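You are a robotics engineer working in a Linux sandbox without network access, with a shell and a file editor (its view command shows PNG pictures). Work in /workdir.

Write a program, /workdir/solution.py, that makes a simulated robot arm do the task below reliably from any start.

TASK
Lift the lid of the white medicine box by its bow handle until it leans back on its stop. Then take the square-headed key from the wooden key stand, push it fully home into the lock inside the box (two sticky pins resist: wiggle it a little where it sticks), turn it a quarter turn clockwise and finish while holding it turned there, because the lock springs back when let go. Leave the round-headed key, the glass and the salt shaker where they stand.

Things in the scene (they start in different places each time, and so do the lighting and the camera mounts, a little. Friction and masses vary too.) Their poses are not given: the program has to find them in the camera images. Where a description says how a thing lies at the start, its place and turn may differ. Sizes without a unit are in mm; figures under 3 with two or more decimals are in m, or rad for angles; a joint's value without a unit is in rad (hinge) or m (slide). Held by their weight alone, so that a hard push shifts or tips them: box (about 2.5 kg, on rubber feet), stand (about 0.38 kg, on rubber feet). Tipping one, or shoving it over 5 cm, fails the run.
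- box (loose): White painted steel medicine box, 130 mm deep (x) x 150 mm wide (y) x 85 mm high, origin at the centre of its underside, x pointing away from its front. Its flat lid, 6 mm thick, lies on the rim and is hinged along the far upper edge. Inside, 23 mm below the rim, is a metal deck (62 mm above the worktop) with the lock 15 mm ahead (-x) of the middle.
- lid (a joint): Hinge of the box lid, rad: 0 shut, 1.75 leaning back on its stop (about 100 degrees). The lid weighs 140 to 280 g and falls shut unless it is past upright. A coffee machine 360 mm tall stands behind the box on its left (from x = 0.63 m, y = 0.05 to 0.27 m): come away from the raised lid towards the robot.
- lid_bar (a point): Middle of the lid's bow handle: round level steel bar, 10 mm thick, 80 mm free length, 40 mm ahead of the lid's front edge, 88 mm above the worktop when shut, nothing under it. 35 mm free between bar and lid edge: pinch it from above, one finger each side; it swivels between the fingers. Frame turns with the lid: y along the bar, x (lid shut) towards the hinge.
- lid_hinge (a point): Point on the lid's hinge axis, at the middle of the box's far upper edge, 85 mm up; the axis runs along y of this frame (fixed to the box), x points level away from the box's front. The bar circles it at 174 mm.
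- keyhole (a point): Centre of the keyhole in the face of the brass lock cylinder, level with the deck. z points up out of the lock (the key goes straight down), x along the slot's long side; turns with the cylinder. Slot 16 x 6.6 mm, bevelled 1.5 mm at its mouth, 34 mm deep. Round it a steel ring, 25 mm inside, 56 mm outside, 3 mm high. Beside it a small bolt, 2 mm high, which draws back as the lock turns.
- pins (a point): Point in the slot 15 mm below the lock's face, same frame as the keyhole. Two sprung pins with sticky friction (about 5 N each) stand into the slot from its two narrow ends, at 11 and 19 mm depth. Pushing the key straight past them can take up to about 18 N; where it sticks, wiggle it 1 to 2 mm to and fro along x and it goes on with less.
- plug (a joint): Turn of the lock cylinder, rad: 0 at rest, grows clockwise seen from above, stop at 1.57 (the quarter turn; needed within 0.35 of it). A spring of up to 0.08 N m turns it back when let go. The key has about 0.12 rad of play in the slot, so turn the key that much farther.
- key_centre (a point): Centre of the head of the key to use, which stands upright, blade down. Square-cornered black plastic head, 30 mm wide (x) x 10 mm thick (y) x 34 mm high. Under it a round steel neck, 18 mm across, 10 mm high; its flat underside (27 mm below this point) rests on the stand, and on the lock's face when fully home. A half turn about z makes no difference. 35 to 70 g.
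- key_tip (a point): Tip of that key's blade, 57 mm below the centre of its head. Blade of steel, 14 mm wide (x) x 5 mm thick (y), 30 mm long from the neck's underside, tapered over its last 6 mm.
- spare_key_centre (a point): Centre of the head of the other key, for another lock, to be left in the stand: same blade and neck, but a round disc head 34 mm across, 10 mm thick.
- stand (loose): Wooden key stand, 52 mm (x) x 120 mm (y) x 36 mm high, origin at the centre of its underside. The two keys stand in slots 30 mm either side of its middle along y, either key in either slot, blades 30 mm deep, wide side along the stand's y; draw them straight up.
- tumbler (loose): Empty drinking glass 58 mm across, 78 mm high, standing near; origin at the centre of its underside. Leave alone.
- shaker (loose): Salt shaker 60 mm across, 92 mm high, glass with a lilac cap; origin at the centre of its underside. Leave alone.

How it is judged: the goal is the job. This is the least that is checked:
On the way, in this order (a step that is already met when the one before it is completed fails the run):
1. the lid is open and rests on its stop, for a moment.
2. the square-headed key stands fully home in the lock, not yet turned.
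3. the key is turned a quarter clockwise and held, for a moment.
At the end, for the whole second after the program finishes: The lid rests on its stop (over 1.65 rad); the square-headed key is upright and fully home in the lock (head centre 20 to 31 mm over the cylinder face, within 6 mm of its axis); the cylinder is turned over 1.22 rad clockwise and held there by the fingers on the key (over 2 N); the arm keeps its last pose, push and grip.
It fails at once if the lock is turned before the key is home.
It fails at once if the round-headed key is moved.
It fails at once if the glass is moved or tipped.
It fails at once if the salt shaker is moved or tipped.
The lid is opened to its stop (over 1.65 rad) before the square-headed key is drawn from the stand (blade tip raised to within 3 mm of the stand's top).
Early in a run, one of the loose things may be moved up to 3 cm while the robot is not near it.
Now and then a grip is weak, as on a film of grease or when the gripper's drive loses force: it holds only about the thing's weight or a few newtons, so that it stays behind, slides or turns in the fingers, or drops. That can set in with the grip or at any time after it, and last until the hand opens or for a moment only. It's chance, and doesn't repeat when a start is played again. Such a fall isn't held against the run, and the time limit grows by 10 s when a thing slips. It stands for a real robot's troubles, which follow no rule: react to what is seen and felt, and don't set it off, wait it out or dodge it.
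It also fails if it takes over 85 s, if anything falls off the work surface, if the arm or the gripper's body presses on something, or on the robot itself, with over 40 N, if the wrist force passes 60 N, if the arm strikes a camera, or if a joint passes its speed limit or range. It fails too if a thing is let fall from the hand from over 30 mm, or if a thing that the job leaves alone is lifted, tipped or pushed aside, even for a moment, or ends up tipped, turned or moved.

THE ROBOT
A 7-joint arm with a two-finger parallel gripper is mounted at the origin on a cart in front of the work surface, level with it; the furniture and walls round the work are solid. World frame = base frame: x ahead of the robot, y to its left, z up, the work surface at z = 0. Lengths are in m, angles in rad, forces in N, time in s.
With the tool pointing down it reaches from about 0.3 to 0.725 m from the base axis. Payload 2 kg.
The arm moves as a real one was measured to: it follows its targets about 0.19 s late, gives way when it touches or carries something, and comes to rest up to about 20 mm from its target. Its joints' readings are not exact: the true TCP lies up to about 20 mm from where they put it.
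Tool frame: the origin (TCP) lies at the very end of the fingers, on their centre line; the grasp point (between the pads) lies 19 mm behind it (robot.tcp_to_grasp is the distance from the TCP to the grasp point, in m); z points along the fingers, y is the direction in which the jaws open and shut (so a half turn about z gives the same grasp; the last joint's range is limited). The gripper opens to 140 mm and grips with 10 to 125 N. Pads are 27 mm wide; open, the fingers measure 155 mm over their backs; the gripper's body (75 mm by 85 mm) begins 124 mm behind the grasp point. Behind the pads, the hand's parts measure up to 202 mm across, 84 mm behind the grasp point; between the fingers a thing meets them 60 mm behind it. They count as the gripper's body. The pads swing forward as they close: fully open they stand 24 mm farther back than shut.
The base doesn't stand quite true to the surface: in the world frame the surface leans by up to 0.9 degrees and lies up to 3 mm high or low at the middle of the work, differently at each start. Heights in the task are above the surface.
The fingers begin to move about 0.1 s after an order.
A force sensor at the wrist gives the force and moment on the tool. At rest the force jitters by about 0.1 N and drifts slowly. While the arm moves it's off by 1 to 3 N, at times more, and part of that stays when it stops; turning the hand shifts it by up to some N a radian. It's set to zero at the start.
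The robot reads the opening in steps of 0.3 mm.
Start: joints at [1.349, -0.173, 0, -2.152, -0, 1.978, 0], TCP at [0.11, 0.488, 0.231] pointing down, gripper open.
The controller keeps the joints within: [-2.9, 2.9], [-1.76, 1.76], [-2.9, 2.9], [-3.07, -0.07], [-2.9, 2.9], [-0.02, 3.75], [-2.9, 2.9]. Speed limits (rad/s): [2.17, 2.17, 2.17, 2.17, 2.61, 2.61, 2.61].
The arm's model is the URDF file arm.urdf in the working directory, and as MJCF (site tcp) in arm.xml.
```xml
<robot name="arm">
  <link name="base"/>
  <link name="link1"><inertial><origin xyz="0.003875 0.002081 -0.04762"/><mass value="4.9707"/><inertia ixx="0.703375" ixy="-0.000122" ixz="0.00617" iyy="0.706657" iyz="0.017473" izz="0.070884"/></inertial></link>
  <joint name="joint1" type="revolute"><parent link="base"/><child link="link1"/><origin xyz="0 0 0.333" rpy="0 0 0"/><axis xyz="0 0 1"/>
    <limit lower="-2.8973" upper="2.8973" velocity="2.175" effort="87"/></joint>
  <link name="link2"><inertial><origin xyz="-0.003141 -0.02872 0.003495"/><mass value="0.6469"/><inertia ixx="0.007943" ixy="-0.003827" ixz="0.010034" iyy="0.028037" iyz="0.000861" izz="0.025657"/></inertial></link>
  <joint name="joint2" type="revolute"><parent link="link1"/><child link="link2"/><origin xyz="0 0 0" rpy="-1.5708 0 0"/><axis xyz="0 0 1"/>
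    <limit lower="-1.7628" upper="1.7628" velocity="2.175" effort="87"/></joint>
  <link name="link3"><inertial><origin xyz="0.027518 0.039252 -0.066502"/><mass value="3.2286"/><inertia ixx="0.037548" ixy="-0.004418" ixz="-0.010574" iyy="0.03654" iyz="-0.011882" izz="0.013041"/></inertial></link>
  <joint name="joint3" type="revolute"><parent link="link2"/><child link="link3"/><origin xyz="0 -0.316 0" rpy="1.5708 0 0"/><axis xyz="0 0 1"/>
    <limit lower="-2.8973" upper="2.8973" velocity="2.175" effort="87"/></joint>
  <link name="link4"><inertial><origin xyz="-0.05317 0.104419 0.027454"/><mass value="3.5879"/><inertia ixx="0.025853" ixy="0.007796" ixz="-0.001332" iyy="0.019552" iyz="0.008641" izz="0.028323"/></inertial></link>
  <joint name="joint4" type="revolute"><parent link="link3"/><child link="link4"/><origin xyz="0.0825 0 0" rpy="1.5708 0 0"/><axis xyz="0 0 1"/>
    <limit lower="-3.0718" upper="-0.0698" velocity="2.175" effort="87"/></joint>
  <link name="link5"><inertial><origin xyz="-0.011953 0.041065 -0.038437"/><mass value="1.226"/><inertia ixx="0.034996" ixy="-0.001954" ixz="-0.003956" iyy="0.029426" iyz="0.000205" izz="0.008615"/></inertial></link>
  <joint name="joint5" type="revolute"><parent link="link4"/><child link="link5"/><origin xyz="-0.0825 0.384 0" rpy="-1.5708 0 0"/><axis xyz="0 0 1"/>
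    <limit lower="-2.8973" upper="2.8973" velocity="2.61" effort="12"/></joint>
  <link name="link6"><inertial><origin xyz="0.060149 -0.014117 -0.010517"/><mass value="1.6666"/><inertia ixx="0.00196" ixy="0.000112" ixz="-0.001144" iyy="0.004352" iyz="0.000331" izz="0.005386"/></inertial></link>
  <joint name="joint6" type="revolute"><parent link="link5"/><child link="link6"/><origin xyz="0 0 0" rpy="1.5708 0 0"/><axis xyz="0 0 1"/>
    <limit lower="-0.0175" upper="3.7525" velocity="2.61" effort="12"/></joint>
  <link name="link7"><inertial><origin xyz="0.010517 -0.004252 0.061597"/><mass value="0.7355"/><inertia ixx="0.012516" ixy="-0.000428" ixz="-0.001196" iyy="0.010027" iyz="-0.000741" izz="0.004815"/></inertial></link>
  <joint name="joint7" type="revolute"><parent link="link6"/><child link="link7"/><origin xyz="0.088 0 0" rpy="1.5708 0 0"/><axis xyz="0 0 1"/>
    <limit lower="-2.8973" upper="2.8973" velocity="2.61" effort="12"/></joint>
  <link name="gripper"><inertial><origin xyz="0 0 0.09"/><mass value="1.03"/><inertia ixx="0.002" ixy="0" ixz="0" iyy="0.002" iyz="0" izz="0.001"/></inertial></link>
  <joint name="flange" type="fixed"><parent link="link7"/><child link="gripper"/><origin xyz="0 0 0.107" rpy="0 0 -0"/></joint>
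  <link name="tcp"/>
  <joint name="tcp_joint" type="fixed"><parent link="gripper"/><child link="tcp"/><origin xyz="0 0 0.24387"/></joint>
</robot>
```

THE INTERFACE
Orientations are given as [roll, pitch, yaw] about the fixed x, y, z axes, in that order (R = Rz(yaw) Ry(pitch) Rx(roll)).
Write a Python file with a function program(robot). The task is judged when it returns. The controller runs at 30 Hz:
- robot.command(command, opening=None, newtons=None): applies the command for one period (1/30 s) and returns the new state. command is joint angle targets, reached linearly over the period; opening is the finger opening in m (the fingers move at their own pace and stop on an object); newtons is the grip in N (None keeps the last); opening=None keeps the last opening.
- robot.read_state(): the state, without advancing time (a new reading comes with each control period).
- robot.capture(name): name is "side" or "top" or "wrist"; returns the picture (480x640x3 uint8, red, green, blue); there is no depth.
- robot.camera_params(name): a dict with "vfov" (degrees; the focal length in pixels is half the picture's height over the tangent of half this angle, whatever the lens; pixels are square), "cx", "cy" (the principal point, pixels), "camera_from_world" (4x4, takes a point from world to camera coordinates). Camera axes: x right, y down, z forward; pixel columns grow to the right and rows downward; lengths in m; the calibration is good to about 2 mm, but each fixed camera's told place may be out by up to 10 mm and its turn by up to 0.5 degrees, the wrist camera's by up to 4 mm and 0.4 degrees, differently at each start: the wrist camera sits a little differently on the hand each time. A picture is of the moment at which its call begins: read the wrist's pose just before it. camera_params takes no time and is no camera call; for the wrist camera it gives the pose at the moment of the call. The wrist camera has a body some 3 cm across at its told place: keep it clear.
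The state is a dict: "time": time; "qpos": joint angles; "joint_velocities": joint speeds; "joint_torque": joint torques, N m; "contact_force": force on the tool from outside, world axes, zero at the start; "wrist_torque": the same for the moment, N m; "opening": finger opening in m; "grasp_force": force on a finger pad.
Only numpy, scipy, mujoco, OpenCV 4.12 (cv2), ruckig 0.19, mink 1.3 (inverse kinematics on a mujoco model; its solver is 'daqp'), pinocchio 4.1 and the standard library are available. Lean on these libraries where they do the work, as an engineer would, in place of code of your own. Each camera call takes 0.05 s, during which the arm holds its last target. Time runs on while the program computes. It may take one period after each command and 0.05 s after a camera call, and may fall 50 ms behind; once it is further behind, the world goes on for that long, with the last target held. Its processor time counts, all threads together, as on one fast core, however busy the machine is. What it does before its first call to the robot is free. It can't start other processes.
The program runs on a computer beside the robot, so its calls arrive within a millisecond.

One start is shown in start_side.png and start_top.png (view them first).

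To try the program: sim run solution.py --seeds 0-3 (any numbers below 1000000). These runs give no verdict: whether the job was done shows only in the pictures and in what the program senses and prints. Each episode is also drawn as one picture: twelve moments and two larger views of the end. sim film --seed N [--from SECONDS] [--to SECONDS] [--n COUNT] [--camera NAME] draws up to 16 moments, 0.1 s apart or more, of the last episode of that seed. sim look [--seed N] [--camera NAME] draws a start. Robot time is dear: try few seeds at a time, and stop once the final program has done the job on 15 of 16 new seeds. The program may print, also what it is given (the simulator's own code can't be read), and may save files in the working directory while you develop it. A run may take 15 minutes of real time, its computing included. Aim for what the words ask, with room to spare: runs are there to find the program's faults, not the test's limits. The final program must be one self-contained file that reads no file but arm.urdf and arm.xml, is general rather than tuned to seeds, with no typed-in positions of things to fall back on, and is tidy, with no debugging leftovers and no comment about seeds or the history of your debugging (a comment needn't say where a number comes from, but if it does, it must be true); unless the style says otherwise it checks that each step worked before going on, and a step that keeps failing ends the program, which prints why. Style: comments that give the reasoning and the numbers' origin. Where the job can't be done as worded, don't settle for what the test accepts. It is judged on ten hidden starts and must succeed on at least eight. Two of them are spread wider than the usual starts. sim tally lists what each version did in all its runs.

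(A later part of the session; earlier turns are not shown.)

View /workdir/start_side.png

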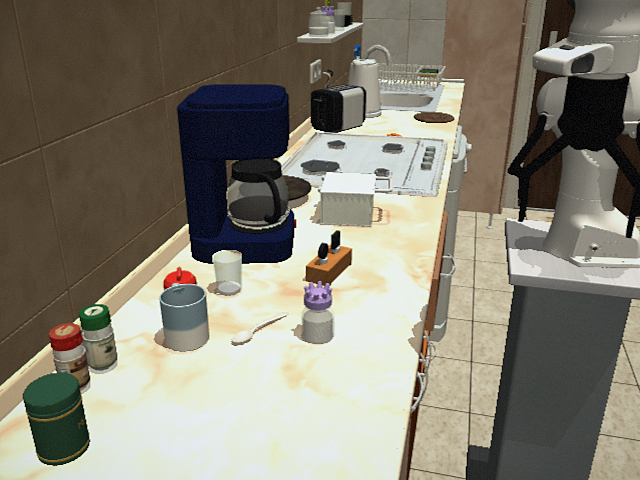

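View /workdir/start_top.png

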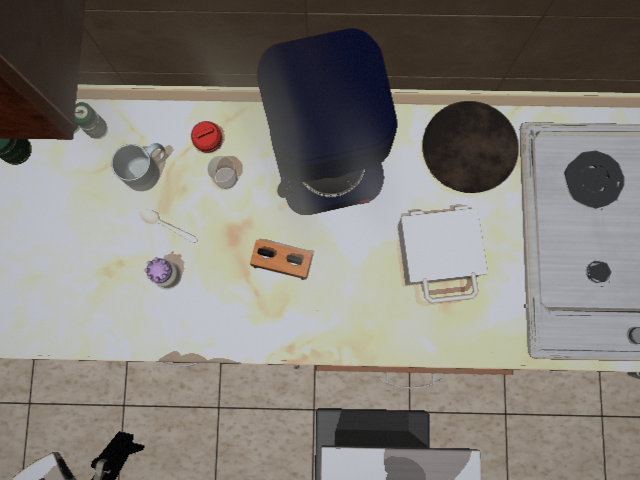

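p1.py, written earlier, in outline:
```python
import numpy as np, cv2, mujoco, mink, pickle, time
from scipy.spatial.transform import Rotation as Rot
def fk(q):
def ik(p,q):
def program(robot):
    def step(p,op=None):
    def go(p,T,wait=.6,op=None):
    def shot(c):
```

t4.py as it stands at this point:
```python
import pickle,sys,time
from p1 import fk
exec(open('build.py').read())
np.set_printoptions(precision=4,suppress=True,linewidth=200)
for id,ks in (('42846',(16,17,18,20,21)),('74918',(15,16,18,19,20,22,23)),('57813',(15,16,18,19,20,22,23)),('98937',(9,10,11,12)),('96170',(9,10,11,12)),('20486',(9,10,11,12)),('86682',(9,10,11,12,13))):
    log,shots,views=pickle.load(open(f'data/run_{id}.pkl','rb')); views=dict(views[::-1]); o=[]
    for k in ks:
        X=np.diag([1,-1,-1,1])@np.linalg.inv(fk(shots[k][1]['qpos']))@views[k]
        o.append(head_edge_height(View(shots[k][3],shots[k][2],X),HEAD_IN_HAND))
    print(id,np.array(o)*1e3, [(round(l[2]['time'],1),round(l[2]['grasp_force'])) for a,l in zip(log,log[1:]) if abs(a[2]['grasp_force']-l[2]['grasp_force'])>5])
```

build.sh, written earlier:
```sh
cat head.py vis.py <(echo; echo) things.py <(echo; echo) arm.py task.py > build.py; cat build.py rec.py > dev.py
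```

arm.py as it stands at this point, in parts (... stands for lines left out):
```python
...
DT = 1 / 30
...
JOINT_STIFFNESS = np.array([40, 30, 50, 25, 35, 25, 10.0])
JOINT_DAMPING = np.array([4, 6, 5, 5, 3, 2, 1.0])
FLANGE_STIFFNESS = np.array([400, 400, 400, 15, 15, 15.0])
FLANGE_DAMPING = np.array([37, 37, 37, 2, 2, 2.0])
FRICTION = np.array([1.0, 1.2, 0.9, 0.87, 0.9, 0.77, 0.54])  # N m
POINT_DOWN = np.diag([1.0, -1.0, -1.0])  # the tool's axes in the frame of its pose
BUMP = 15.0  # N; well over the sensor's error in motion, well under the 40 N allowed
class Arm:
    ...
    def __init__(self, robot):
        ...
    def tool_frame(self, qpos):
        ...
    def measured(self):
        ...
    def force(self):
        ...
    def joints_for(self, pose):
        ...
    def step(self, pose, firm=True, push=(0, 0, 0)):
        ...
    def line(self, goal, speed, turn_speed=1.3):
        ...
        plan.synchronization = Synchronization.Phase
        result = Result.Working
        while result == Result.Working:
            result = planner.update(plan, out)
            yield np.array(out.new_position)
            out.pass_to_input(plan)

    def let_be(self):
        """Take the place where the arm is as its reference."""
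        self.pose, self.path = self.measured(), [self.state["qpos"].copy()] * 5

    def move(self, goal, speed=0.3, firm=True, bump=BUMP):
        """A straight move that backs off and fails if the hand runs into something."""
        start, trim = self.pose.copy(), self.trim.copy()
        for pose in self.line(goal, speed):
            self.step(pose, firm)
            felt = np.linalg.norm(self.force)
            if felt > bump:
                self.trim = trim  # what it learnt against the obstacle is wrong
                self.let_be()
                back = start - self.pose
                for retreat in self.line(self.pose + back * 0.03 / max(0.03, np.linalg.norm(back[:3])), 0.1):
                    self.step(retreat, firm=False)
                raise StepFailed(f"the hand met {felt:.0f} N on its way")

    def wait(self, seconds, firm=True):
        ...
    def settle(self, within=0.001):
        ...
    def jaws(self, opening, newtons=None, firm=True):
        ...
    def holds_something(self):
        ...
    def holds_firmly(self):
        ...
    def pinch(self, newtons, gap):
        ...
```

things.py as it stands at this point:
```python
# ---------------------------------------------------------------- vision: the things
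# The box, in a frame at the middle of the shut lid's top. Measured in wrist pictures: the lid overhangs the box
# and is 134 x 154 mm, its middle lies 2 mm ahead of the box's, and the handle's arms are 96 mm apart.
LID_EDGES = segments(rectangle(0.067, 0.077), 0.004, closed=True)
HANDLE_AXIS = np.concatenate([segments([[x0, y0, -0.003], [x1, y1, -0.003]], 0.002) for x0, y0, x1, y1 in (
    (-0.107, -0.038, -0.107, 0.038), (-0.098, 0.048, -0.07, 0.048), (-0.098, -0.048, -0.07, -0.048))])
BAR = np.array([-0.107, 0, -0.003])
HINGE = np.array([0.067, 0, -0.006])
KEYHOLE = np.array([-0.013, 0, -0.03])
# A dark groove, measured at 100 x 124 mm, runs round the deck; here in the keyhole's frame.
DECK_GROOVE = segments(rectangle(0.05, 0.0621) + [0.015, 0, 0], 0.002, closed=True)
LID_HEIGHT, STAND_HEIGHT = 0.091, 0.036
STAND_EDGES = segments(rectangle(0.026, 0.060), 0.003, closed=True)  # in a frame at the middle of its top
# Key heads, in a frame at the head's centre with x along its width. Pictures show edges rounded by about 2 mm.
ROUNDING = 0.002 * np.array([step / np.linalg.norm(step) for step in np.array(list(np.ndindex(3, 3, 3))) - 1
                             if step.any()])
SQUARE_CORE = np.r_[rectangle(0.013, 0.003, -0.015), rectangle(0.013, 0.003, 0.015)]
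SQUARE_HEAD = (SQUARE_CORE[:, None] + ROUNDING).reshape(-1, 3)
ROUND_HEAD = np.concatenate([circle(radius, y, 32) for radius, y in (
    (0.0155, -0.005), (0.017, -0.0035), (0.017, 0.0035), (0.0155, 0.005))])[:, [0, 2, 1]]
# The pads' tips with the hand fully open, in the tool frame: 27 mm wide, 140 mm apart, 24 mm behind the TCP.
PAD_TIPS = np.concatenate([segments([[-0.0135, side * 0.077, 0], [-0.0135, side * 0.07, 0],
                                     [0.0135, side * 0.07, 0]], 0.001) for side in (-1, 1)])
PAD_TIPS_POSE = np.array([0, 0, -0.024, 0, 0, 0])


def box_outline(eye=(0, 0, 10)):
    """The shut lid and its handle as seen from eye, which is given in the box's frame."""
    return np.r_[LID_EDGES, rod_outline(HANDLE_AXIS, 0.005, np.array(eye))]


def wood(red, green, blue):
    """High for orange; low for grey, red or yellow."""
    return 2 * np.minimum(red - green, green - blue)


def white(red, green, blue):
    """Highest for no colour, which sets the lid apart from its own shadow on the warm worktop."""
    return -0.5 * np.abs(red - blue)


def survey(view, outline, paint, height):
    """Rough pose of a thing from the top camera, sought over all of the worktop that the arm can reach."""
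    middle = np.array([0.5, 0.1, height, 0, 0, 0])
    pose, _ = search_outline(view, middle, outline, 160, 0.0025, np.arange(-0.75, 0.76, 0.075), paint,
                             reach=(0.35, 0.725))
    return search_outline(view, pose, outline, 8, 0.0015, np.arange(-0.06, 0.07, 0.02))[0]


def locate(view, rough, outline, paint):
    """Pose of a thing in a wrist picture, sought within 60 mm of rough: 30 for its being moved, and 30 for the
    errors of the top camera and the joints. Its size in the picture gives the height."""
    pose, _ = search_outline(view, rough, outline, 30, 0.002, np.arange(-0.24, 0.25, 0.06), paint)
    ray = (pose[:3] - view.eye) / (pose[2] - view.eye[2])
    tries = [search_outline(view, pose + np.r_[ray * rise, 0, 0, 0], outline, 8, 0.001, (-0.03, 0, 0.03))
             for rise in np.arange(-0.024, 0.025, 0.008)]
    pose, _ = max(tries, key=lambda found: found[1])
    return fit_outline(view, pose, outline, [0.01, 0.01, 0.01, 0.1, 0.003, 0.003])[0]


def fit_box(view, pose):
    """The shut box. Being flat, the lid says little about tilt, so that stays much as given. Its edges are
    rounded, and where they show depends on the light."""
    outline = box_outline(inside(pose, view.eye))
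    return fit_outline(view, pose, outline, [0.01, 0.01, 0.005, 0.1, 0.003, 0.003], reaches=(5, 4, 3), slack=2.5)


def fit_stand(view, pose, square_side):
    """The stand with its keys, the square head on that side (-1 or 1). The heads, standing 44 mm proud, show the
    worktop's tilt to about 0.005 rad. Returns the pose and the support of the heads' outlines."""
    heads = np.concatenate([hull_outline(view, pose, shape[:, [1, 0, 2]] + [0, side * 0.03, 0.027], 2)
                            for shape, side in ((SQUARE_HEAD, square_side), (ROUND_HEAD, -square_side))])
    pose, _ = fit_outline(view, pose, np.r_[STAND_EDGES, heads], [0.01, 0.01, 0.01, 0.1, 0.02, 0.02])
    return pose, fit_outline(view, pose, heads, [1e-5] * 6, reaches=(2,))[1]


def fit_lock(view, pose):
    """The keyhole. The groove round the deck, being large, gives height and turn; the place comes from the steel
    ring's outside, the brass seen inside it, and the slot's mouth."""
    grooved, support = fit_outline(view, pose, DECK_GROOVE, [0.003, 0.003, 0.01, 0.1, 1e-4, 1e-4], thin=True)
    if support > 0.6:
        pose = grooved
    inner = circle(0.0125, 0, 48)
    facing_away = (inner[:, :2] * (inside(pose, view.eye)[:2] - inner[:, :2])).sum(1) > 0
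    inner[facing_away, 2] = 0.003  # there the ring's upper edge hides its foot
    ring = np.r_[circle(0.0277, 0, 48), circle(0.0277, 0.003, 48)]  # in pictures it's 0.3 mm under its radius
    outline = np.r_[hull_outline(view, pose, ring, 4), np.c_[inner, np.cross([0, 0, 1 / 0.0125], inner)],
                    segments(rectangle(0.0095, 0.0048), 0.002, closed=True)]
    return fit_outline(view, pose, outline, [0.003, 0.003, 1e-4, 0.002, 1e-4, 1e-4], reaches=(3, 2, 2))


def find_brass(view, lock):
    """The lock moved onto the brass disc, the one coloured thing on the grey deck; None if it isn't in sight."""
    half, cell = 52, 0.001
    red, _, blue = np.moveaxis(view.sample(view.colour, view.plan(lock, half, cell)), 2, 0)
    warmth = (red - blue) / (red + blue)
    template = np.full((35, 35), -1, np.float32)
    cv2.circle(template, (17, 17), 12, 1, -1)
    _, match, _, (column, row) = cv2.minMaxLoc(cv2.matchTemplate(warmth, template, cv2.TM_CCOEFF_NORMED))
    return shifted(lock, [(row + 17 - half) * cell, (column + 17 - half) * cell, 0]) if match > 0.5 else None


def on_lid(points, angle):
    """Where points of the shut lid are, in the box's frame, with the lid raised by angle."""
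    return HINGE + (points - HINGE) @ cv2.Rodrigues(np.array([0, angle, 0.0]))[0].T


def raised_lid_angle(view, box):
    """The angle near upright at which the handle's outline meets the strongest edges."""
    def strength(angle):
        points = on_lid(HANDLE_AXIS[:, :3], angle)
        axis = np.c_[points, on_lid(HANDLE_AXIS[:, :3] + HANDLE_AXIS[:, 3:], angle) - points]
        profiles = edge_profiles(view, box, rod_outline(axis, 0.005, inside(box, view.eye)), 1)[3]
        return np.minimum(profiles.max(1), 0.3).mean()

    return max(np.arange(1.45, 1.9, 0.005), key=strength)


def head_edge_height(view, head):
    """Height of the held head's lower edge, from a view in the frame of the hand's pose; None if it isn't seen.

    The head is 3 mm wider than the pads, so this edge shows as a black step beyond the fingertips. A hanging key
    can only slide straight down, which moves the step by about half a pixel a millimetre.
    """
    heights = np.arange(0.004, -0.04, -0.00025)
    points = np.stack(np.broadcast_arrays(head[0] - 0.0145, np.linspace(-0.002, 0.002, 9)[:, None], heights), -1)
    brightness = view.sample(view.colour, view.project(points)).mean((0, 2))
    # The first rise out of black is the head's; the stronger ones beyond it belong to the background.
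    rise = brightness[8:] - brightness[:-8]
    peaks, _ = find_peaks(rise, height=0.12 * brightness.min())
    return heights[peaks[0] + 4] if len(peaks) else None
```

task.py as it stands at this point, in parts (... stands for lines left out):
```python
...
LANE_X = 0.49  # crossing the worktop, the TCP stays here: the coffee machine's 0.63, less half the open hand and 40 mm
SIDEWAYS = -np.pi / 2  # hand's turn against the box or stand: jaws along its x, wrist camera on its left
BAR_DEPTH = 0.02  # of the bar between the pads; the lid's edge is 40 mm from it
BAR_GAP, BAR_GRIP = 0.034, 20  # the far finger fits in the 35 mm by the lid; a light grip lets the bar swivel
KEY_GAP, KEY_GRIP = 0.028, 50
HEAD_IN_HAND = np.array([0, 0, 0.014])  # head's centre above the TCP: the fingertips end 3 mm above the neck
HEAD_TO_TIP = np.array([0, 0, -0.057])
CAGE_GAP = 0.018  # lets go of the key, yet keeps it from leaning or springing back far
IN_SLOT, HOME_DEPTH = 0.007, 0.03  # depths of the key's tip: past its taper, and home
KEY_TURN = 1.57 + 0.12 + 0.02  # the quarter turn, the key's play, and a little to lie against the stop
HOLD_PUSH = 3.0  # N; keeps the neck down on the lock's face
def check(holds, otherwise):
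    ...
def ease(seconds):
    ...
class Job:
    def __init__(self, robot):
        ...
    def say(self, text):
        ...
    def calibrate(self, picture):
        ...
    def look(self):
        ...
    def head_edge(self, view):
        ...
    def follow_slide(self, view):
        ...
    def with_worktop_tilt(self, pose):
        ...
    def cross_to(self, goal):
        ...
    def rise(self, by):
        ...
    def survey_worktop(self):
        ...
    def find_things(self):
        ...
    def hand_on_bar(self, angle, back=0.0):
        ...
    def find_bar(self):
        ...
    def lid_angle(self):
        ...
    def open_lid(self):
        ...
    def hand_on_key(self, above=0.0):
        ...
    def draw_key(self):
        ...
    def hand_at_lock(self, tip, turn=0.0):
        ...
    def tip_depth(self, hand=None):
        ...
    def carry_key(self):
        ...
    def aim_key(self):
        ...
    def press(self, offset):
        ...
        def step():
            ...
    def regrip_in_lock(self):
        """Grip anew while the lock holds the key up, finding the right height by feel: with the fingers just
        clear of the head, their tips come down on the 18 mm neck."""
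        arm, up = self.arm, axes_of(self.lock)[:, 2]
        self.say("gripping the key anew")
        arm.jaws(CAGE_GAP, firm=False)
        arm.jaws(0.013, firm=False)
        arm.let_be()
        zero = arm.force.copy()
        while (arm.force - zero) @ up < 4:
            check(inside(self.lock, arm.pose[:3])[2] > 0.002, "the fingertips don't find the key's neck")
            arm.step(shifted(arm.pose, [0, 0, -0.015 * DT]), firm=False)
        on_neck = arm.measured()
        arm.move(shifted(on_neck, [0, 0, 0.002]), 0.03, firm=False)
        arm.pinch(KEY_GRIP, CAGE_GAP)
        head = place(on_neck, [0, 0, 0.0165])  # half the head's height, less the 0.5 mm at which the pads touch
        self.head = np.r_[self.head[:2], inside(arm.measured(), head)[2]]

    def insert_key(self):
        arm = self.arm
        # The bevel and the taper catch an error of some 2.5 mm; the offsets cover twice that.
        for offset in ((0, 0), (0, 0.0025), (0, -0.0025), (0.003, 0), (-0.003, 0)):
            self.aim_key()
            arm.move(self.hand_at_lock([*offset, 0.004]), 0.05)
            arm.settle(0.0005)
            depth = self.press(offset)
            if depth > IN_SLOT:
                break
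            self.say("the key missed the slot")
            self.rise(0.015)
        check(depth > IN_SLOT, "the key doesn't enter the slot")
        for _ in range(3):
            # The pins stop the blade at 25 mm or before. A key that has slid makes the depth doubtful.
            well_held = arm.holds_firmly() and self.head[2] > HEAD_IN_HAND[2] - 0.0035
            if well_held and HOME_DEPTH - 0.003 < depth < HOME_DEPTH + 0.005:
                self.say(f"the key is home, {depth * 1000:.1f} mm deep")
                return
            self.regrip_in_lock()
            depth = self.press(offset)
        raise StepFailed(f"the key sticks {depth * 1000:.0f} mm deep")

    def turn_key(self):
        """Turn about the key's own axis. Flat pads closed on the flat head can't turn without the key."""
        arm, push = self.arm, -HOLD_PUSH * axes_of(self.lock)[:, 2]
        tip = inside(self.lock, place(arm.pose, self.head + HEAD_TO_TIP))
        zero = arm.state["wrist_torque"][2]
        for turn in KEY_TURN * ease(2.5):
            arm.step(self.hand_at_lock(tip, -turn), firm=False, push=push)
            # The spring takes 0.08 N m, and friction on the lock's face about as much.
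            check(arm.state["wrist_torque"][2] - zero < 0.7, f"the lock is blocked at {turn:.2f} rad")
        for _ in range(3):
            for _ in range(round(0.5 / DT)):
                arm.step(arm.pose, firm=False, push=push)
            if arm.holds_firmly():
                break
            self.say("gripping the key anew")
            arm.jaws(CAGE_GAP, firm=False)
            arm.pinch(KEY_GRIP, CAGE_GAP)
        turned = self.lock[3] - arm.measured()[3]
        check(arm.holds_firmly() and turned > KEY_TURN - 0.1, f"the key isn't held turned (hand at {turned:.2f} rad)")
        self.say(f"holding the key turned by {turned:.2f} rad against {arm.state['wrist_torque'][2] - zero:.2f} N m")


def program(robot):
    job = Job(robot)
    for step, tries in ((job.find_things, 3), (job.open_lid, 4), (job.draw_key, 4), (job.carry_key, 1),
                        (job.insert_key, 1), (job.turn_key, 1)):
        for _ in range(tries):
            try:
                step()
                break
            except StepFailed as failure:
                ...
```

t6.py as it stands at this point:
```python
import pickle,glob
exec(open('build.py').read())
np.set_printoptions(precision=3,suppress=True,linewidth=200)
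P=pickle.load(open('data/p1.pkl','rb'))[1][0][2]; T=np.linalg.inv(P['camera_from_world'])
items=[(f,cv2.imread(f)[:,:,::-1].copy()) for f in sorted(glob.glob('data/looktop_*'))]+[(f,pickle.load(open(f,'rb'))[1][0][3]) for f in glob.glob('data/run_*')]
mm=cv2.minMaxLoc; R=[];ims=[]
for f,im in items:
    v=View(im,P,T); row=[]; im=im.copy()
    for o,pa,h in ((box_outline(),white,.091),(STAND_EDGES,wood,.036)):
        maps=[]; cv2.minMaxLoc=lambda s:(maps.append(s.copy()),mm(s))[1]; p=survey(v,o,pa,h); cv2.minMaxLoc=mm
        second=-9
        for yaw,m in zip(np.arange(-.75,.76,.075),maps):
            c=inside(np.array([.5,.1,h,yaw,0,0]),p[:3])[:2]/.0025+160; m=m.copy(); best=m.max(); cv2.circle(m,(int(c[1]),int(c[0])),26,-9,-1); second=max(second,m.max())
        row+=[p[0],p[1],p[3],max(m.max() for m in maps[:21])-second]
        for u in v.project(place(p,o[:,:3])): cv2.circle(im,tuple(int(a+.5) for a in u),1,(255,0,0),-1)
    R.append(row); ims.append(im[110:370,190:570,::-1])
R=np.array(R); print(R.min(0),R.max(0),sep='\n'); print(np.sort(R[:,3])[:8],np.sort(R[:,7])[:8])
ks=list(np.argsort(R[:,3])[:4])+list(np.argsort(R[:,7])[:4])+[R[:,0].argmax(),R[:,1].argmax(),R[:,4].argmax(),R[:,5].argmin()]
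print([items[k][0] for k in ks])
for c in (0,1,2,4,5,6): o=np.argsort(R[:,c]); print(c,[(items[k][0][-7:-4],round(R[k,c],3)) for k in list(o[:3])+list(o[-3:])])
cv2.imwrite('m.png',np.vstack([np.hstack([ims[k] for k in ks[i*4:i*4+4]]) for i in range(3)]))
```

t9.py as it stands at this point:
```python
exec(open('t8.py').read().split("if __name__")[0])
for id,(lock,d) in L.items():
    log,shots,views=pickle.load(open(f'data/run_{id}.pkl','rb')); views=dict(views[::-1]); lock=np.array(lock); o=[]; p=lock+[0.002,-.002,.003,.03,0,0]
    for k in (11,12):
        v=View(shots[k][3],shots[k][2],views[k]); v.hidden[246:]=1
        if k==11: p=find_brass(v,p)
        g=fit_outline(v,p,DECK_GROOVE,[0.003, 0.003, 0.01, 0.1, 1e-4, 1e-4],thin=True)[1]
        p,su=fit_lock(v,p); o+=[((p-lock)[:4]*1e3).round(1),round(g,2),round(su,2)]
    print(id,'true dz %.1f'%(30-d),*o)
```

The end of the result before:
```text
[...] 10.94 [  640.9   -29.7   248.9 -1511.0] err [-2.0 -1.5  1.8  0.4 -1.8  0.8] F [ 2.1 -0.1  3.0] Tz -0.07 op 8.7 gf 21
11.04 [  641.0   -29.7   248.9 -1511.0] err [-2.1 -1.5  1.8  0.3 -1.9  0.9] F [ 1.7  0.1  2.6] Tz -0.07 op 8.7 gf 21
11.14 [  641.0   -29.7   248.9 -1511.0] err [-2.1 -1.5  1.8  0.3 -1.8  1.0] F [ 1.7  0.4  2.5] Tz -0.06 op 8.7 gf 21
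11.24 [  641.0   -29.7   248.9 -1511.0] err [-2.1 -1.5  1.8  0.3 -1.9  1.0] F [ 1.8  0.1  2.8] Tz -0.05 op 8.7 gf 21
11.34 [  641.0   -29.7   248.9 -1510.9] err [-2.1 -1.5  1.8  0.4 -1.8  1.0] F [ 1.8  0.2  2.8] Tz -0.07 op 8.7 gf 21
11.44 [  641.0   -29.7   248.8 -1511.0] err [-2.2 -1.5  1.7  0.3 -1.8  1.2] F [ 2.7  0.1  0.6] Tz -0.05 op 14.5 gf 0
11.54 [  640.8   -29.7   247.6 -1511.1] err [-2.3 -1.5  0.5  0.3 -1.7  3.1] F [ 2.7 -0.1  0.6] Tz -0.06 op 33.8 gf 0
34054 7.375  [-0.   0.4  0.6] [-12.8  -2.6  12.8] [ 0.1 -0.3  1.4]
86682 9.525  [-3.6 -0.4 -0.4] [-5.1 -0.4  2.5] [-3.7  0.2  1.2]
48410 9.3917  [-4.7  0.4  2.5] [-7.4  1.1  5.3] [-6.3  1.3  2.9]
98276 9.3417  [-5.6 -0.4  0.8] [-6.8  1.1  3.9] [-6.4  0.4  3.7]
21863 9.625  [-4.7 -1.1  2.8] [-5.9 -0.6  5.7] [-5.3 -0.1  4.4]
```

```bash
cd /workdir; python - <<'E'
s=open('arm.py').read()
s=s.replace("start, trim = self.pose.copy(), self.trim.copy()","start, trim, zero = self.pose.copy(), self.trim.copy(), self.force.copy()").replace("felt = np.linalg.norm(self.force)\n","felt = np.linalg.norm(self.force - zero)\n")
s=s.replace('''    def let_be(self):
        """Take the place where the arm is as its reference."""
        self.pose, self.path = self.measured(), [self.state["qpos"].copy()] * 5

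''','').replace("                self.let_be()\n",'''                self.pose, self.path = self.measured(), [self.state["qpos"].copy()] * 5\n''')
open('arm.py','w').write(s)
s=open('things.py').read()
s=s.replace('''    points = np.stack(np.broadcast_arrays(head[0] - 0.0145, np.linspace(-0.002, 0.002, 9)[:, None], heights), -1)
''','''    across = -np.sign(view.eye[1]) * np.linspace(0.002, 0.003, 4)  # the blade's tip peeps out on the camera's side
    points = np.stack(np.broadcast_arrays(head[0] - 0.0145, across[:, None], heights), -1)
''').replace("height=0.12 * brightness.min()","height=0.2 * brightness.min()")
open('things.py','w').write(s)
s=open('task.py').read()
a=s.index("        arm.jaws(CAGE_GAP, firm=False)\n        arm.jaws(0.013"); b=s.index("    def insert_key")
s=s[:a]+'''        arm.jaws(CAGE_GAP, firm=False)
        height = inside(self.lock, arm.measured()[:3])[2] + 0.002
        arm.move(shifted(self.lock, [0, 0, height]), 0.03)
        arm.jaws(0.013)
        zero = arm.force.copy()
        while (arm.force - zero) @ up < 4:
            check(height > 0, "the fingertips don't find the key's neck")
            height -= 0.015 * DT
            arm.step(shifted(self.lock, [0, 0, height]), firm=False)
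        on_neck = inside(self.lock, arm.measured()[:3])[2]
        arm.move(shifted(self.lock, [0, 0, on_neck + 0.0025]), 0.03, firm=False)
        arm.settle()
        arm.pinch(KEY_GRIP, CAGE_GAP)
        # Half the head's height, less the 0.5 mm above the neck at which the pads are felt to touch it.
        self.head = inside(arm.measured(), place(self.lock, [0, 0, on_neck + 0.0165])) * [1, 0, 1]

'''+s[b:]
s=s.replace('''            self.regrip_in_lock()
            depth = self.press(offset)''','''            self.regrip_in_lock()
            depth = self.press((0, 0))''')
open('task.py','w').write(s)
E
bash build.sh
cat > t4.py <<'E'
import pickle,glob
from p1 import fk
exec(open('build.py').read())
np.set_printoptions(precision=1,suppress=True,linewidth=200)
for f in sorted(glob.glob('data/run_*')):
    if f[9:14] in ('42846','74918','57813','96170','20486'): continue
    log,shots,views=pickle.load(open(f,'rb')); views=dict(views[::-1]); o=[]
    for k in (9,10,11,12):
        X=np.diag([1,-1,-1,1])@np.linalg.inv(fk(shots[k][1]['qpos']))@views[k]
        o.append(head_edge_height(View(shots[k][3],shots[k][2],X),HEAD_IN_HAND))
    print(f[9:14],round(o[0]*1e3,1),(o[0]-np.array(o[1:]))*1e3)
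E
python t4.py; cat task.py
```

```text
00829 -5.0 [0. 0. 0.]
# ---------------------------------------------------------------- the job
LANE_X = 0.49  # crossing the worktop, the TCP stays here: the coffee machine's 0.63, less half the open hand and 40 mm
SIDEWAYS = -np.pi / 2  # hand's turn against the box or stand: jaws along its x, wrist camera on its left
BAR_DEPTH = 0.02  # of the bar between the pads; the lid's edge is 40 mm from it
BAR_GAP, BAR_GRIP = 0.034, 20  # the far finger fits in the 35 mm by the lid; a light grip lets the bar swivel
KEY_GAP, KEY_GRIP = 0.028, 50
HEAD_IN_HAND = np.array([0, 0, 0.014])  # head's centre above the TCP: the fingertips end 3 mm above the neck
HEAD_TO_TIP = np.array([0, 0, -0.057])
CAGE_GAP = 0.018  # lets go of the key, yet keeps it from leaning or springing back far
IN_SLOT, HOME_DEPTH = 0.007, 0.03  # depths of the key's tip: past its taper, and home
KEY_TURN = 1.57 + 0.12 + 0.02  # the quarter turn, the key's play, and a little to lie against the stop
HOLD_PUSH = 3.0  # N; keeps the neck down on the lock's face


def check(holds, otherwise):
    if not holds:
        raise StepFailed(otherwise)


def ease(seconds):
    """A smooth rise from 0 to 1, a value each period."""
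    share = np.arange(1, round(seconds / DT) + 1) / round(seconds / DT)
    return share ** 3 * (10 - 15 * share + 6 * share ** 2)


class Job:
    def __init__(self, robot):
        self.robot, self.arm = robot, Arm(robot)
        self.start = self.arm.pose.copy()
        self.optics = robot.camera_params("wrist")
        self.told_mount = np.linalg.inv(self.optics["camera_from_world"] @ self.arm.tool_frame(self.arm.state["qpos"]))
        self.mount, self.mount_support = self.told_mount, 0.0  # the wrist camera in the tool frame
        self.box = self.stand = self.lock = self.square_side = None
        self.head = HEAD_IN_HAND  # where the held key's head is in the hand
        self.edge = None  # and the height at which its lower edge was seen

    def say(self, text):
        print(f"{self.arm.state['time']:5.1f} s  {text}")

    # ---- looking

    def calibrate(self, picture):
        """Correct the wrist camera's told place by where it sees the open pads. Dark things behind the black
        fingers spoil the fit, so the best of several pictures is kept."""
        view = View(picture, self.optics, self.told_mount)
        pose, _ = search_outline(view, PAD_TIPS_POSE, PAD_TIPS, 18, 0.0005, [0])
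        pose, support = fit_outline(view, pose, PAD_TIPS, [0.004, 0.004, 0.004, 0.01, 1e-5, 1e-5])
        if support >= self.mount_support and np.abs(pose - PAD_TIPS_POSE).max() < 0.015:
            self.mount, self.mount_support = self.told_mount.copy(), support
            self.mount[:3, :3] = axes_of(pose).T @ self.told_mount[:3, :3]
            self.mount[:3, 3] = inside(pose, self.told_mount[:3, 3]) + PAD_TIPS_POSE[:3]

    def look(self):
        """A wrist picture, with the part that the fingers cover marked."""
        state = self.arm.state = self.robot.read_state()
        tool = self.arm.tool_frame(state["qpos"])
        view = View(self.robot.capture("wrist"), self.optics, tool @ self.mount)
        # The fingers reach into the picture from below, as far as the pads' near corners; 3 mm are added.
        opening = state["opening"]
        corners = np.array([[-0.0165, side * opening / 2, -0.024 * (opening / 0.14) ** 2] for side in (-1, 1)])
        (left, row), (right, _) = np.int32(sorted(view.project(corners @ tool[:3, :3].T + tool[:3, 3]).tolist()))
        view.hidden[row:] = 1
        if opening > 0.02:
            view.hidden[row:row + 140, left + 4:right - 8] = 0
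        return view

    def head_edge(self, view):
        in_hand = View(view.picture, self.optics, np.diag([1, -1, -1, 1]) @ self.mount)
        height = head_edge_height(in_hand, self.head)
        check(self.arm.holds_something() and height is not None, "the key isn't in the fingers")
        return height

    def follow_slide(self, view):
        """Bring self.head up to date if the key has slid down in the fingers; returns by how much it has."""
        slide = self.edge - self.head_edge(view)
        print('   slide', slide)
        if slide < 0.004:  # under two pixels
            return 0.0
        self.say(f"the key has slid {slide * 1000:.0f} mm in the fingers")
        self.head, self.edge = self.head - [0, 0, slide], self.edge - slide
        return slide

    def with_worktop_tilt(self, pose):
        """The pose with the tilt that was measured at the stand. Most of it comes from the readings of the
        arm's bending joints, and so turns with the arm about the base."""
        swing = np.arctan2(pose[1], pose[0]) - np.arctan2(self.stand[1], self.stand[0])
        return np.r_[pose[:4], place([0, 0, 0, swing, 0, 0], [*self.stand[4:], 0])[:2]]

    # ---- moving about

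    def cross_to(self, goal):
        """Go to goal by way of the lane that is clear of the coffee machine."""
        arm = self.arm
        if arm.pose[0] > LANE_X + 0.01:
            arm.move(np.r_[LANE_X, arm.pose[1:]])
        if goal[0] > LANE_X + 0.01:
            arm.move(np.r_[LANE_X, goal[1:]])
        arm.move(goal)

    def rise(self, by):
        self.arm.move(shifted(self.arm.pose, [0, 0, by]), 0.15, firm=False)

    def survey_worktop(self):
        """Rough places from the top camera, with the arm out of its way."""
        if np.abs(self.arm.pose - self.start).max() > 0.01:
            self.cross_to(self.start)
        params = self.robot.camera_params("top")
        view = View(self.robot.capture("top"), params, np.linalg.inv(params["camera_from_world"]))
        return survey(view, box_outline(), white, LID_HEIGHT), survey(view, STAND_EDGES, wood, STAND_HEIGHT)

    # ---- the steps

    def find_things(self):
        """Find box and stand, and tell the keys apart in a slanting view of their broad sides."""
        arm = self.arm
        box, stand = self.survey_worktop()
        self.calibrate(self.robot.capture("wrist"))
        arm.move(shifted(stand, [-0.085, 0, 0.125]))
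        arm.settle()
        self.calibrate(self.robot.capture("wrist"))
        check(self.mount_support > 0.8, "the fingertips can't be made out")
        view = self.look()
        stand = locate(view, stand, STAND_EDGES, wood)
        fits = {side: fit_stand(view, stand, side) for side in (-1, 1)}
        side = max(fits, key=lambda side: fits[side][1])
        print('   keys', fits, self.mount_support)
        check(fits[side][1] > max(0.6, fits[-side][1] + 0.12), "the two keys can't be told apart")
        self.stand, self.square_side = fits[side][0], side
        box[2] += self.stand[2] - STAND_HEIGHT  # the joint readings' error in height is much the same there
        self.box = self.with_worktop_tilt(box)
        self.say(f"the square-headed key is the {'left' if side > 0 else 'right'} one")

    def hand_on_bar(self, angle, back=0.0):
        """Hand pose for pinching the bar with the lid at angle. The hand leans towards the robot as the lid
        rises, which shortens the reach and keeps the wrist off the coffee machine."""
        pose = shifted(self.box, on_lid(BAR, angle), SIDEWAYS)
        pose[4:] -= 0.2 * angle * axes_of(self.box)[:2, 1]
        return shifted(pose, [0, 0, back - BAR_DEPTH])

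    def find_bar(self):
        """Measure the shut box from above, then again with the fingers just over the bar."""
        arm = self.arm
        over = self.hand_on_bar(0, 0.12)
        over[0] = min(over[0], LANE_X)
        arm.opening = 0.14  # shows the whole handle
        self.cross_to(over)
        arm.settle()
        view = self.look()
        box, support = fit_box(view, locate(view, self.box, box_outline(), white))
        print('   box', box, support)
        check(support > 0.5, "the shut box isn't where it was seen")
        self.box, arm.opening = box, BAR_GAP
        arm.move(self.hand_on_bar(0, 0.045))
        arm.settle()
        box, support = fit_box(self.look(), box)
        print('   box', box, support)
        check(support > 0.5, "the handle isn't under the fingers")
        self.box = box

    def lid_angle(self):
        """Look down from above the raised lid's reach. Only a lid past upright leaves the lock in sight."""
        arm = self.arm
        lock = shifted(self.box, KEYHOLE)
        above = shifted(lock, [-0.03, -0.03, 0.23], SIDEWAYS)
        arm.move(above)
        arm.settle()
        view = self.look()
        if find_brass(view, lock) is None:
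            return 0.0
        return raised_lid_angle(view, self.box)

    def open_lid(self):
        arm = self.arm
        self.find_bar()
        try:
            arm.move(self.hand_on_bar(0), 0.1, bump=10)
            arm.settle()
            arm.pinch(BAR_GRIP, BAR_GAP)
            # Let go 0.05 rad short of the stop, where the lid settles by its own weight: at that height, about
            # 5 N against the stop would tip the box.
            for angle in 1.70 * ease(3.5):
                arm.step(self.hand_on_bar(angle), firm=False)
                if not arm.holds_something():
                    self.say(f"the bar slipped out at {angle:.2f} rad")
                    break
            arm.wait(0.3, firm=False)
        finally:
            arm.jaws(BAR_GAP, firm=False)
            self.rise(0.05)
        angle = self.lid_angle()
        check(angle > 1.68, f"the lid is at {angle:.2f} rad, not on its stop")
        self.say(f"the lid rests on its stop, seen at {angle:.2f} rad")

    def hand_on_key(self, above=0.0):
        """Hand pose for gripping the square head in the stand, 30 mm off its middle and 27 mm above its top."""
        head = shifted(self.stand, [0, 0.03 * self.square_side, 0.027], SIDEWAYS)
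        return shifted(head, [0, 0, above] - HEAD_IN_HAND)

    def draw_key(self):
        arm = self.arm
        arm.opening = KEY_GAP
        if np.linalg.norm(arm.pose[:2] - self.stand[:2]) > 0.06:
            self.cross_to(self.hand_on_key(0.08))
        else:
            arm.move(self.hand_on_key(0.08))
        arm.settle()
        view = self.look()
        self.stand, _ = fit_stand(view, locate(view, self.stand, STAND_EDGES, wood), self.square_side)
        # The second look is from 9 mm over the head, so that little way is left for errors to grow on.
        arm.move(self.hand_on_key(0.04))
        arm.settle()
        stand, support = fit_stand(self.look(), self.stand, self.square_side)
        print('   stand', stand, support)
        check(support > 0.75, "the square-headed key isn't standing in its slot")
        self.stand = stand
        try:
            arm.move(self.hand_on_key(), 0.06, bump=10)
            arm.settle(0.0005)  # the stand is light: an off-centre grip would shove it
            arm.pinch(KEY_GRIP, KEY_GAP)
            head = place(self.hand_on_key(), HEAD_IN_HAND)
            self.head = inside(arm.measured(), head) * [1, 0, 1]  # the pads centre it between them
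            self.edge = self.head_edge(self.look())
            # Look at the grip while the blade is still 10 mm in its slot, where a sliding key is safe.
            arm.move(self.hand_on_key(0.02), 0.05)
            slide = self.follow_slide(self.look())
            if slide or not arm.holds_firmly():
                arm.move(self.hand_on_key(slide), 0.05)
                raise StepFailed("the grip on the key is weak")
        except StepFailed:
            arm.jaws(KEY_GAP, firm=False)
            raise
        arm.move(self.hand_on_key(0.036), 0.06)
        arm.move(self.hand_on_key(0.1))  # the tip then clears the other key, the glass and the box's rim
        self.say("the key is out of the stand")

    def hand_at_lock(self, tip, turn=0.0):
        """Hand pose that puts the key's tip at that place in the keyhole's frame."""
        return shifted(shifted(self.lock, tip, turn), -self.head - HEAD_TO_TIP)

    def tip_depth(self, hand=None):
        hand = self.arm.measured() if hand is None else hand
        return -inside(self.lock, place(hand, self.head + HEAD_TO_TIP))[2]

    def carry_key(self):
        self.lock = self.with_worktop_tilt(shifted(self.box, KEYHOLE))
        front = self.hand_at_lock([-0.05, 0, 0.055])
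        front[0] = min(front[0], LANE_X)
        self.cross_to(front)

    def aim_key(self):
        """Measure the lock and the grip from above the rim, then again from just over the ring."""
        arm = self.arm
        for tip in ([0.015, 0, 0.05], [0, 0, 0.015]):  # the first is set forward, so the fingers hide no brass
            arm.move(self.hand_at_lock(tip))
            arm.settle()
            view = self.look()
            self.follow_slide(view)
            lock = find_brass(view, self.lock) if tip[0] else self.lock
            check(lock is not None, "the lock isn't in sight")
            lock, support = fit_lock(view, lock)
            print('   lock', lock, support)
            check(support > 0.5, "the lock can't be made out")
            self.lock = lock

    def press(self, offset):
        """Push the key down the slot until it goes no farther, and leave a light push on it.

        The reference stays within 5 mm of the tip and the rest of the push is added as a force along the slot,
        because a reference far below would also tilt the hand.
        """
        arm, up = self.arm, axes_of(self.lock)[:, 2]
        zero, depths = arm.force.copy(), [self.tip_depth()]
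        aim, push, sway = self.tip_depth(arm.pose), 0.0, 0.0

        def step():
            wiggle = sway * np.sin(2 * np.pi * 2.0 * len(depths) * DT)
            arm.step(self.hand_at_lock([offset[0] + wiggle, offset[1], -aim]), firm=False, push=-push * up)
            depths.append(self.tip_depth())

        # A weak grip lets the key slide up only until its neck meets the fingertips; deeper than that is wrong.
        while len(depths) < 8 / DT and depths[-1] < HOME_DEPTH + 0.008:
            felt = (arm.force - zero) @ up
            stuck = aim > depths[-1] + 0.004
            aim = max(aim, min(aim + 0.02 * DT, depths[-1] + 0.005))
            push = np.clip(push + (12 if stuck else -20) * DT, 0, 26)
            sway = np.clip(sway + (0.008 if felt > 3 else -0.004) * DT, 0, 0.002)
            step()
            # Only more than the pins' 18 N proves the key home. A light push is enough to show that it stands on
            # the lock's face, and is all that a weak grip is trusted with.
            enough = 21 if depths[-1] > IN_SLOT and arm.holds_firmly() else 8
            if felt > enough and len(depths) > 12 and depths[-1] - depths[-12] < 0.0005:
                break
        start = np.array([aim, push, sway])
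        for share in ease(0.6):  # a sudden release would make the arm bounce
            aim, push, sway = start + (np.array([depths[-1] + 0.001, HOLD_PUSH, 0]) - start) * share
            step()
        print('   press', depths[-1], start, arm.state['grasp_force'])
        return depths[-1]

    def regrip_in_lock(self):
        """Grip anew while the lock holds the key up, finding the right height by feel: with the fingers just
        clear of the head, their tips come down on the 18 mm neck."""
        arm, up = self.arm, axes_of(self.lock)[:, 2]
        self.say("gripping the key anew")
        arm.jaws(CAGE_GAP, firm=False)
        height = inside(self.lock, arm.measured()[:3])[2] + 0.002
        arm.move(shifted(self.lock, [0, 0, height]), 0.03)
        arm.jaws(0.013)
        zero = arm.force.copy()
        while (arm.force - zero) @ up < 4:
            check(height > 0, "the fingertips don't find the key's neck")
            height -= 0.015 * DT
            arm.step(shifted(self.lock, [0, 0, height]), firm=False)
        on_neck = inside(self.lock, arm.measured()[:3])[2]
        arm.move(shifted(self.lock, [0, 0, on_neck + 0.0025]), 0.03, firm=False)
        arm.settle()
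        arm.pinch(KEY_GRIP, CAGE_GAP)
        # Half the head's height, less the 0.5 mm above the neck at which the pads are felt to touch it.
        self.head = inside(arm.measured(), place(self.lock, [0, 0, on_neck + 0.0165])) * [1, 0, 1]

    def insert_key(self):
        arm = self.arm
        # The bevel and the taper catch an error of some 2.5 mm; the offsets cover twice that.
        for offset in ((0, 0), (0, 0.0025), (0, -0.0025), (0.003, 0), (-0.003, 0)):
            self.aim_key()
            arm.move(self.hand_at_lock([*offset, 0.004]), 0.05)
            arm.settle(0.0005)
            depth = self.press(offset)
            if depth > IN_SLOT:
                break
            self.say("the key missed the slot")
            self.rise(0.015)
        check(depth > IN_SLOT, "the key doesn't enter the slot")
        for _ in range(3):
            # The pins stop the blade at 25 mm or before. A key that has slid makes the depth doubtful.
            well_held = arm.holds_firmly() and self.head[2] > HEAD_IN_HAND[2] - 0.0035
            if well_held and HOME_DEPTH - 0.003 < depth < HOME_DEPTH + 0.005:
                self.say(f"the key is home, {depth * 1000:.1f} mm deep")
                return
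            self.regrip_in_lock()
            depth = self.press((0, 0))
        raise StepFailed(f"the key sticks {depth * 1000:.0f} mm deep")

    def turn_key(self):
        """Turn about the key's own axis. Flat pads closed on the flat head can't turn without the key."""
        arm, push = self.arm, -HOLD_PUSH * axes_of(self.lock)[:, 2]
        tip = inside(self.lock, place(arm.pose, self.head + HEAD_TO_TIP))
        zero = arm.state["wrist_torque"][2]
        for turn in KEY_TURN * ease(2.5):
            arm.step(self.hand_at_lock(tip, -turn), firm=False, push=push)
            # The spring takes 0.08 N m, and friction on the lock's face about as much.
            check(arm.state["wrist_torque"][2] - zero < 0.7, f"the lock is blocked at {turn:.2f} rad")
        for _ in range(3):
            for _ in range(round(0.5 / DT)):
                arm.step(arm.pose, firm=False, push=push)
            if arm.holds_firmly():
                break
            self.say("gripping the key anew")
            arm.jaws(CAGE_GAP, firm=False)
            arm.pinch(KEY_GRIP, CAGE_GAP)
        turned = self.lock[3] - arm.measured()[3]
        check(arm.holds_firmly() and turned > KEY_TURN - 0.1, f"the key isn't held turned (hand at {turned:.2f} rad)")
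        self.say(f"holding the key turned by {turned:.2f} rad against {arm.state['wrist_torque'][2] - zero:.2f} N m")


def program(robot):
    job = Job(robot)
    for step, tries in ((job.find_things, 3), (job.open_lid, 4), (job.draw_key, 4), (job.carry_key, 1),
                        (job.insert_key, 1), (job.turn_key, 1)):
        for _ in range(tries):
            try:
                step()
                break
            except StepFailed as failure:
                job.say(f"{step.__name__}: {failure}")
        else:
            job.say(f"giving up at {step.__name__}")
            return
Traceback (most recent call last):
  File "/workdir/t4.py", line 11, in <module>
    print(f[9:14],round(o[0]*1e3,1),(o[0]-np.array(o[1:]))*1e3)
                        ~~~~^~~~
TypeError: unsupported operand type(s) for *: 'NoneType' and 'float'
```

```bash
cd /workdir; sed -i 's/heights = np.arange(0.004, -0.04, -0.00025)/heights = np.arange(0.012, -0.04, -0.00025)/' things.py; bash build.sh
sed -i "s/    print(f\[9:14\].*/    o=np.array([np.nan if a is None else a for a in o]); print(f[9:14],round(o[0]*1e3,1),(o[0]-o[1:])*1e3)/" t4.py; python t4.py
```

```text
00829 -5.0 [0. 0. 0.]
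06822 nan [nan nan nan]
11328 -4.3 [0.  1.3 1.3]
21863 -5.0 [0. 0. 0.]
25598 -0.0 [0. 0. 0.]
34054 -2.3 [0.  2.3 2.3]
35048 -4.3 [-2.  0.  0.]
37529 -2.3 [3. 3. 3.]
47480 -2.5 [0. 0. 0.]
48410 -2.8 [0.  6.8 6.8]
49734 -2.3 [0.  2.3 2.3]
51570 -4.3 [-2.5 -2.3 -2.3]
59600 -4.0 [0. 0. 0.]
60007 -5.3 [0. 0. 0.]
63911 -0.0 [2.5 0.  0. ]
65318 -4.3 [-2.5  2.3  2.3]
86682 -3.5 [0. 0. 0.]
98255 -4.0 [ 0.   0.  -0.3]
98276 0.5 [5. 5. 5.]
98937 -5.5 [ 0.  -2.3  0. ]
```

```bash
cd /workdir; python - <<'E'
import pickle,cv2,numpy as np
from p1 import fk
exec(open('build.py').read())
rows=[]
for id in ('06822','98276','25598'):
    log,shots,views=pickle.load(open(f'data/run_{id}.pkl','rb')); views=dict(views[::-1]); r=[]
    for k in (9,10,11,12):
        X=np.diag([1,-1,-1,1])@np.linalg.inv(fk(shots[k][1]['qpos']))@views[k]; v=View(shots[k][3],shots[k][2],X)
        im=cv2.resize(np.uint8(255*(shots[k][3][228:278,310:365,::-1]/255)**.6),None,fx=7,fy=7,interpolation=cv2.INTER_NEAREST)
        for h in (.012,-.003,-.04):
            u=v.project(np.array([-.0145,.0025,h])); cv2.circle(im,tuple(int(a) for a in (u-[310,228]+.5)*7),2,(0,0,255),-1)
        r.append(im)
    print(X[:3,3]); rows.append(np.hstack(r))
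cv2.imwrite('m.png',np.vstack(rows))
E
```

View /workdir/m.png

```text
[-0.06933701 -0.01126467  0.22447455]
[-0.06785721 -0.0102159   0.22155662]
[-0.06765306 -0.00840374  0.22441028]
```

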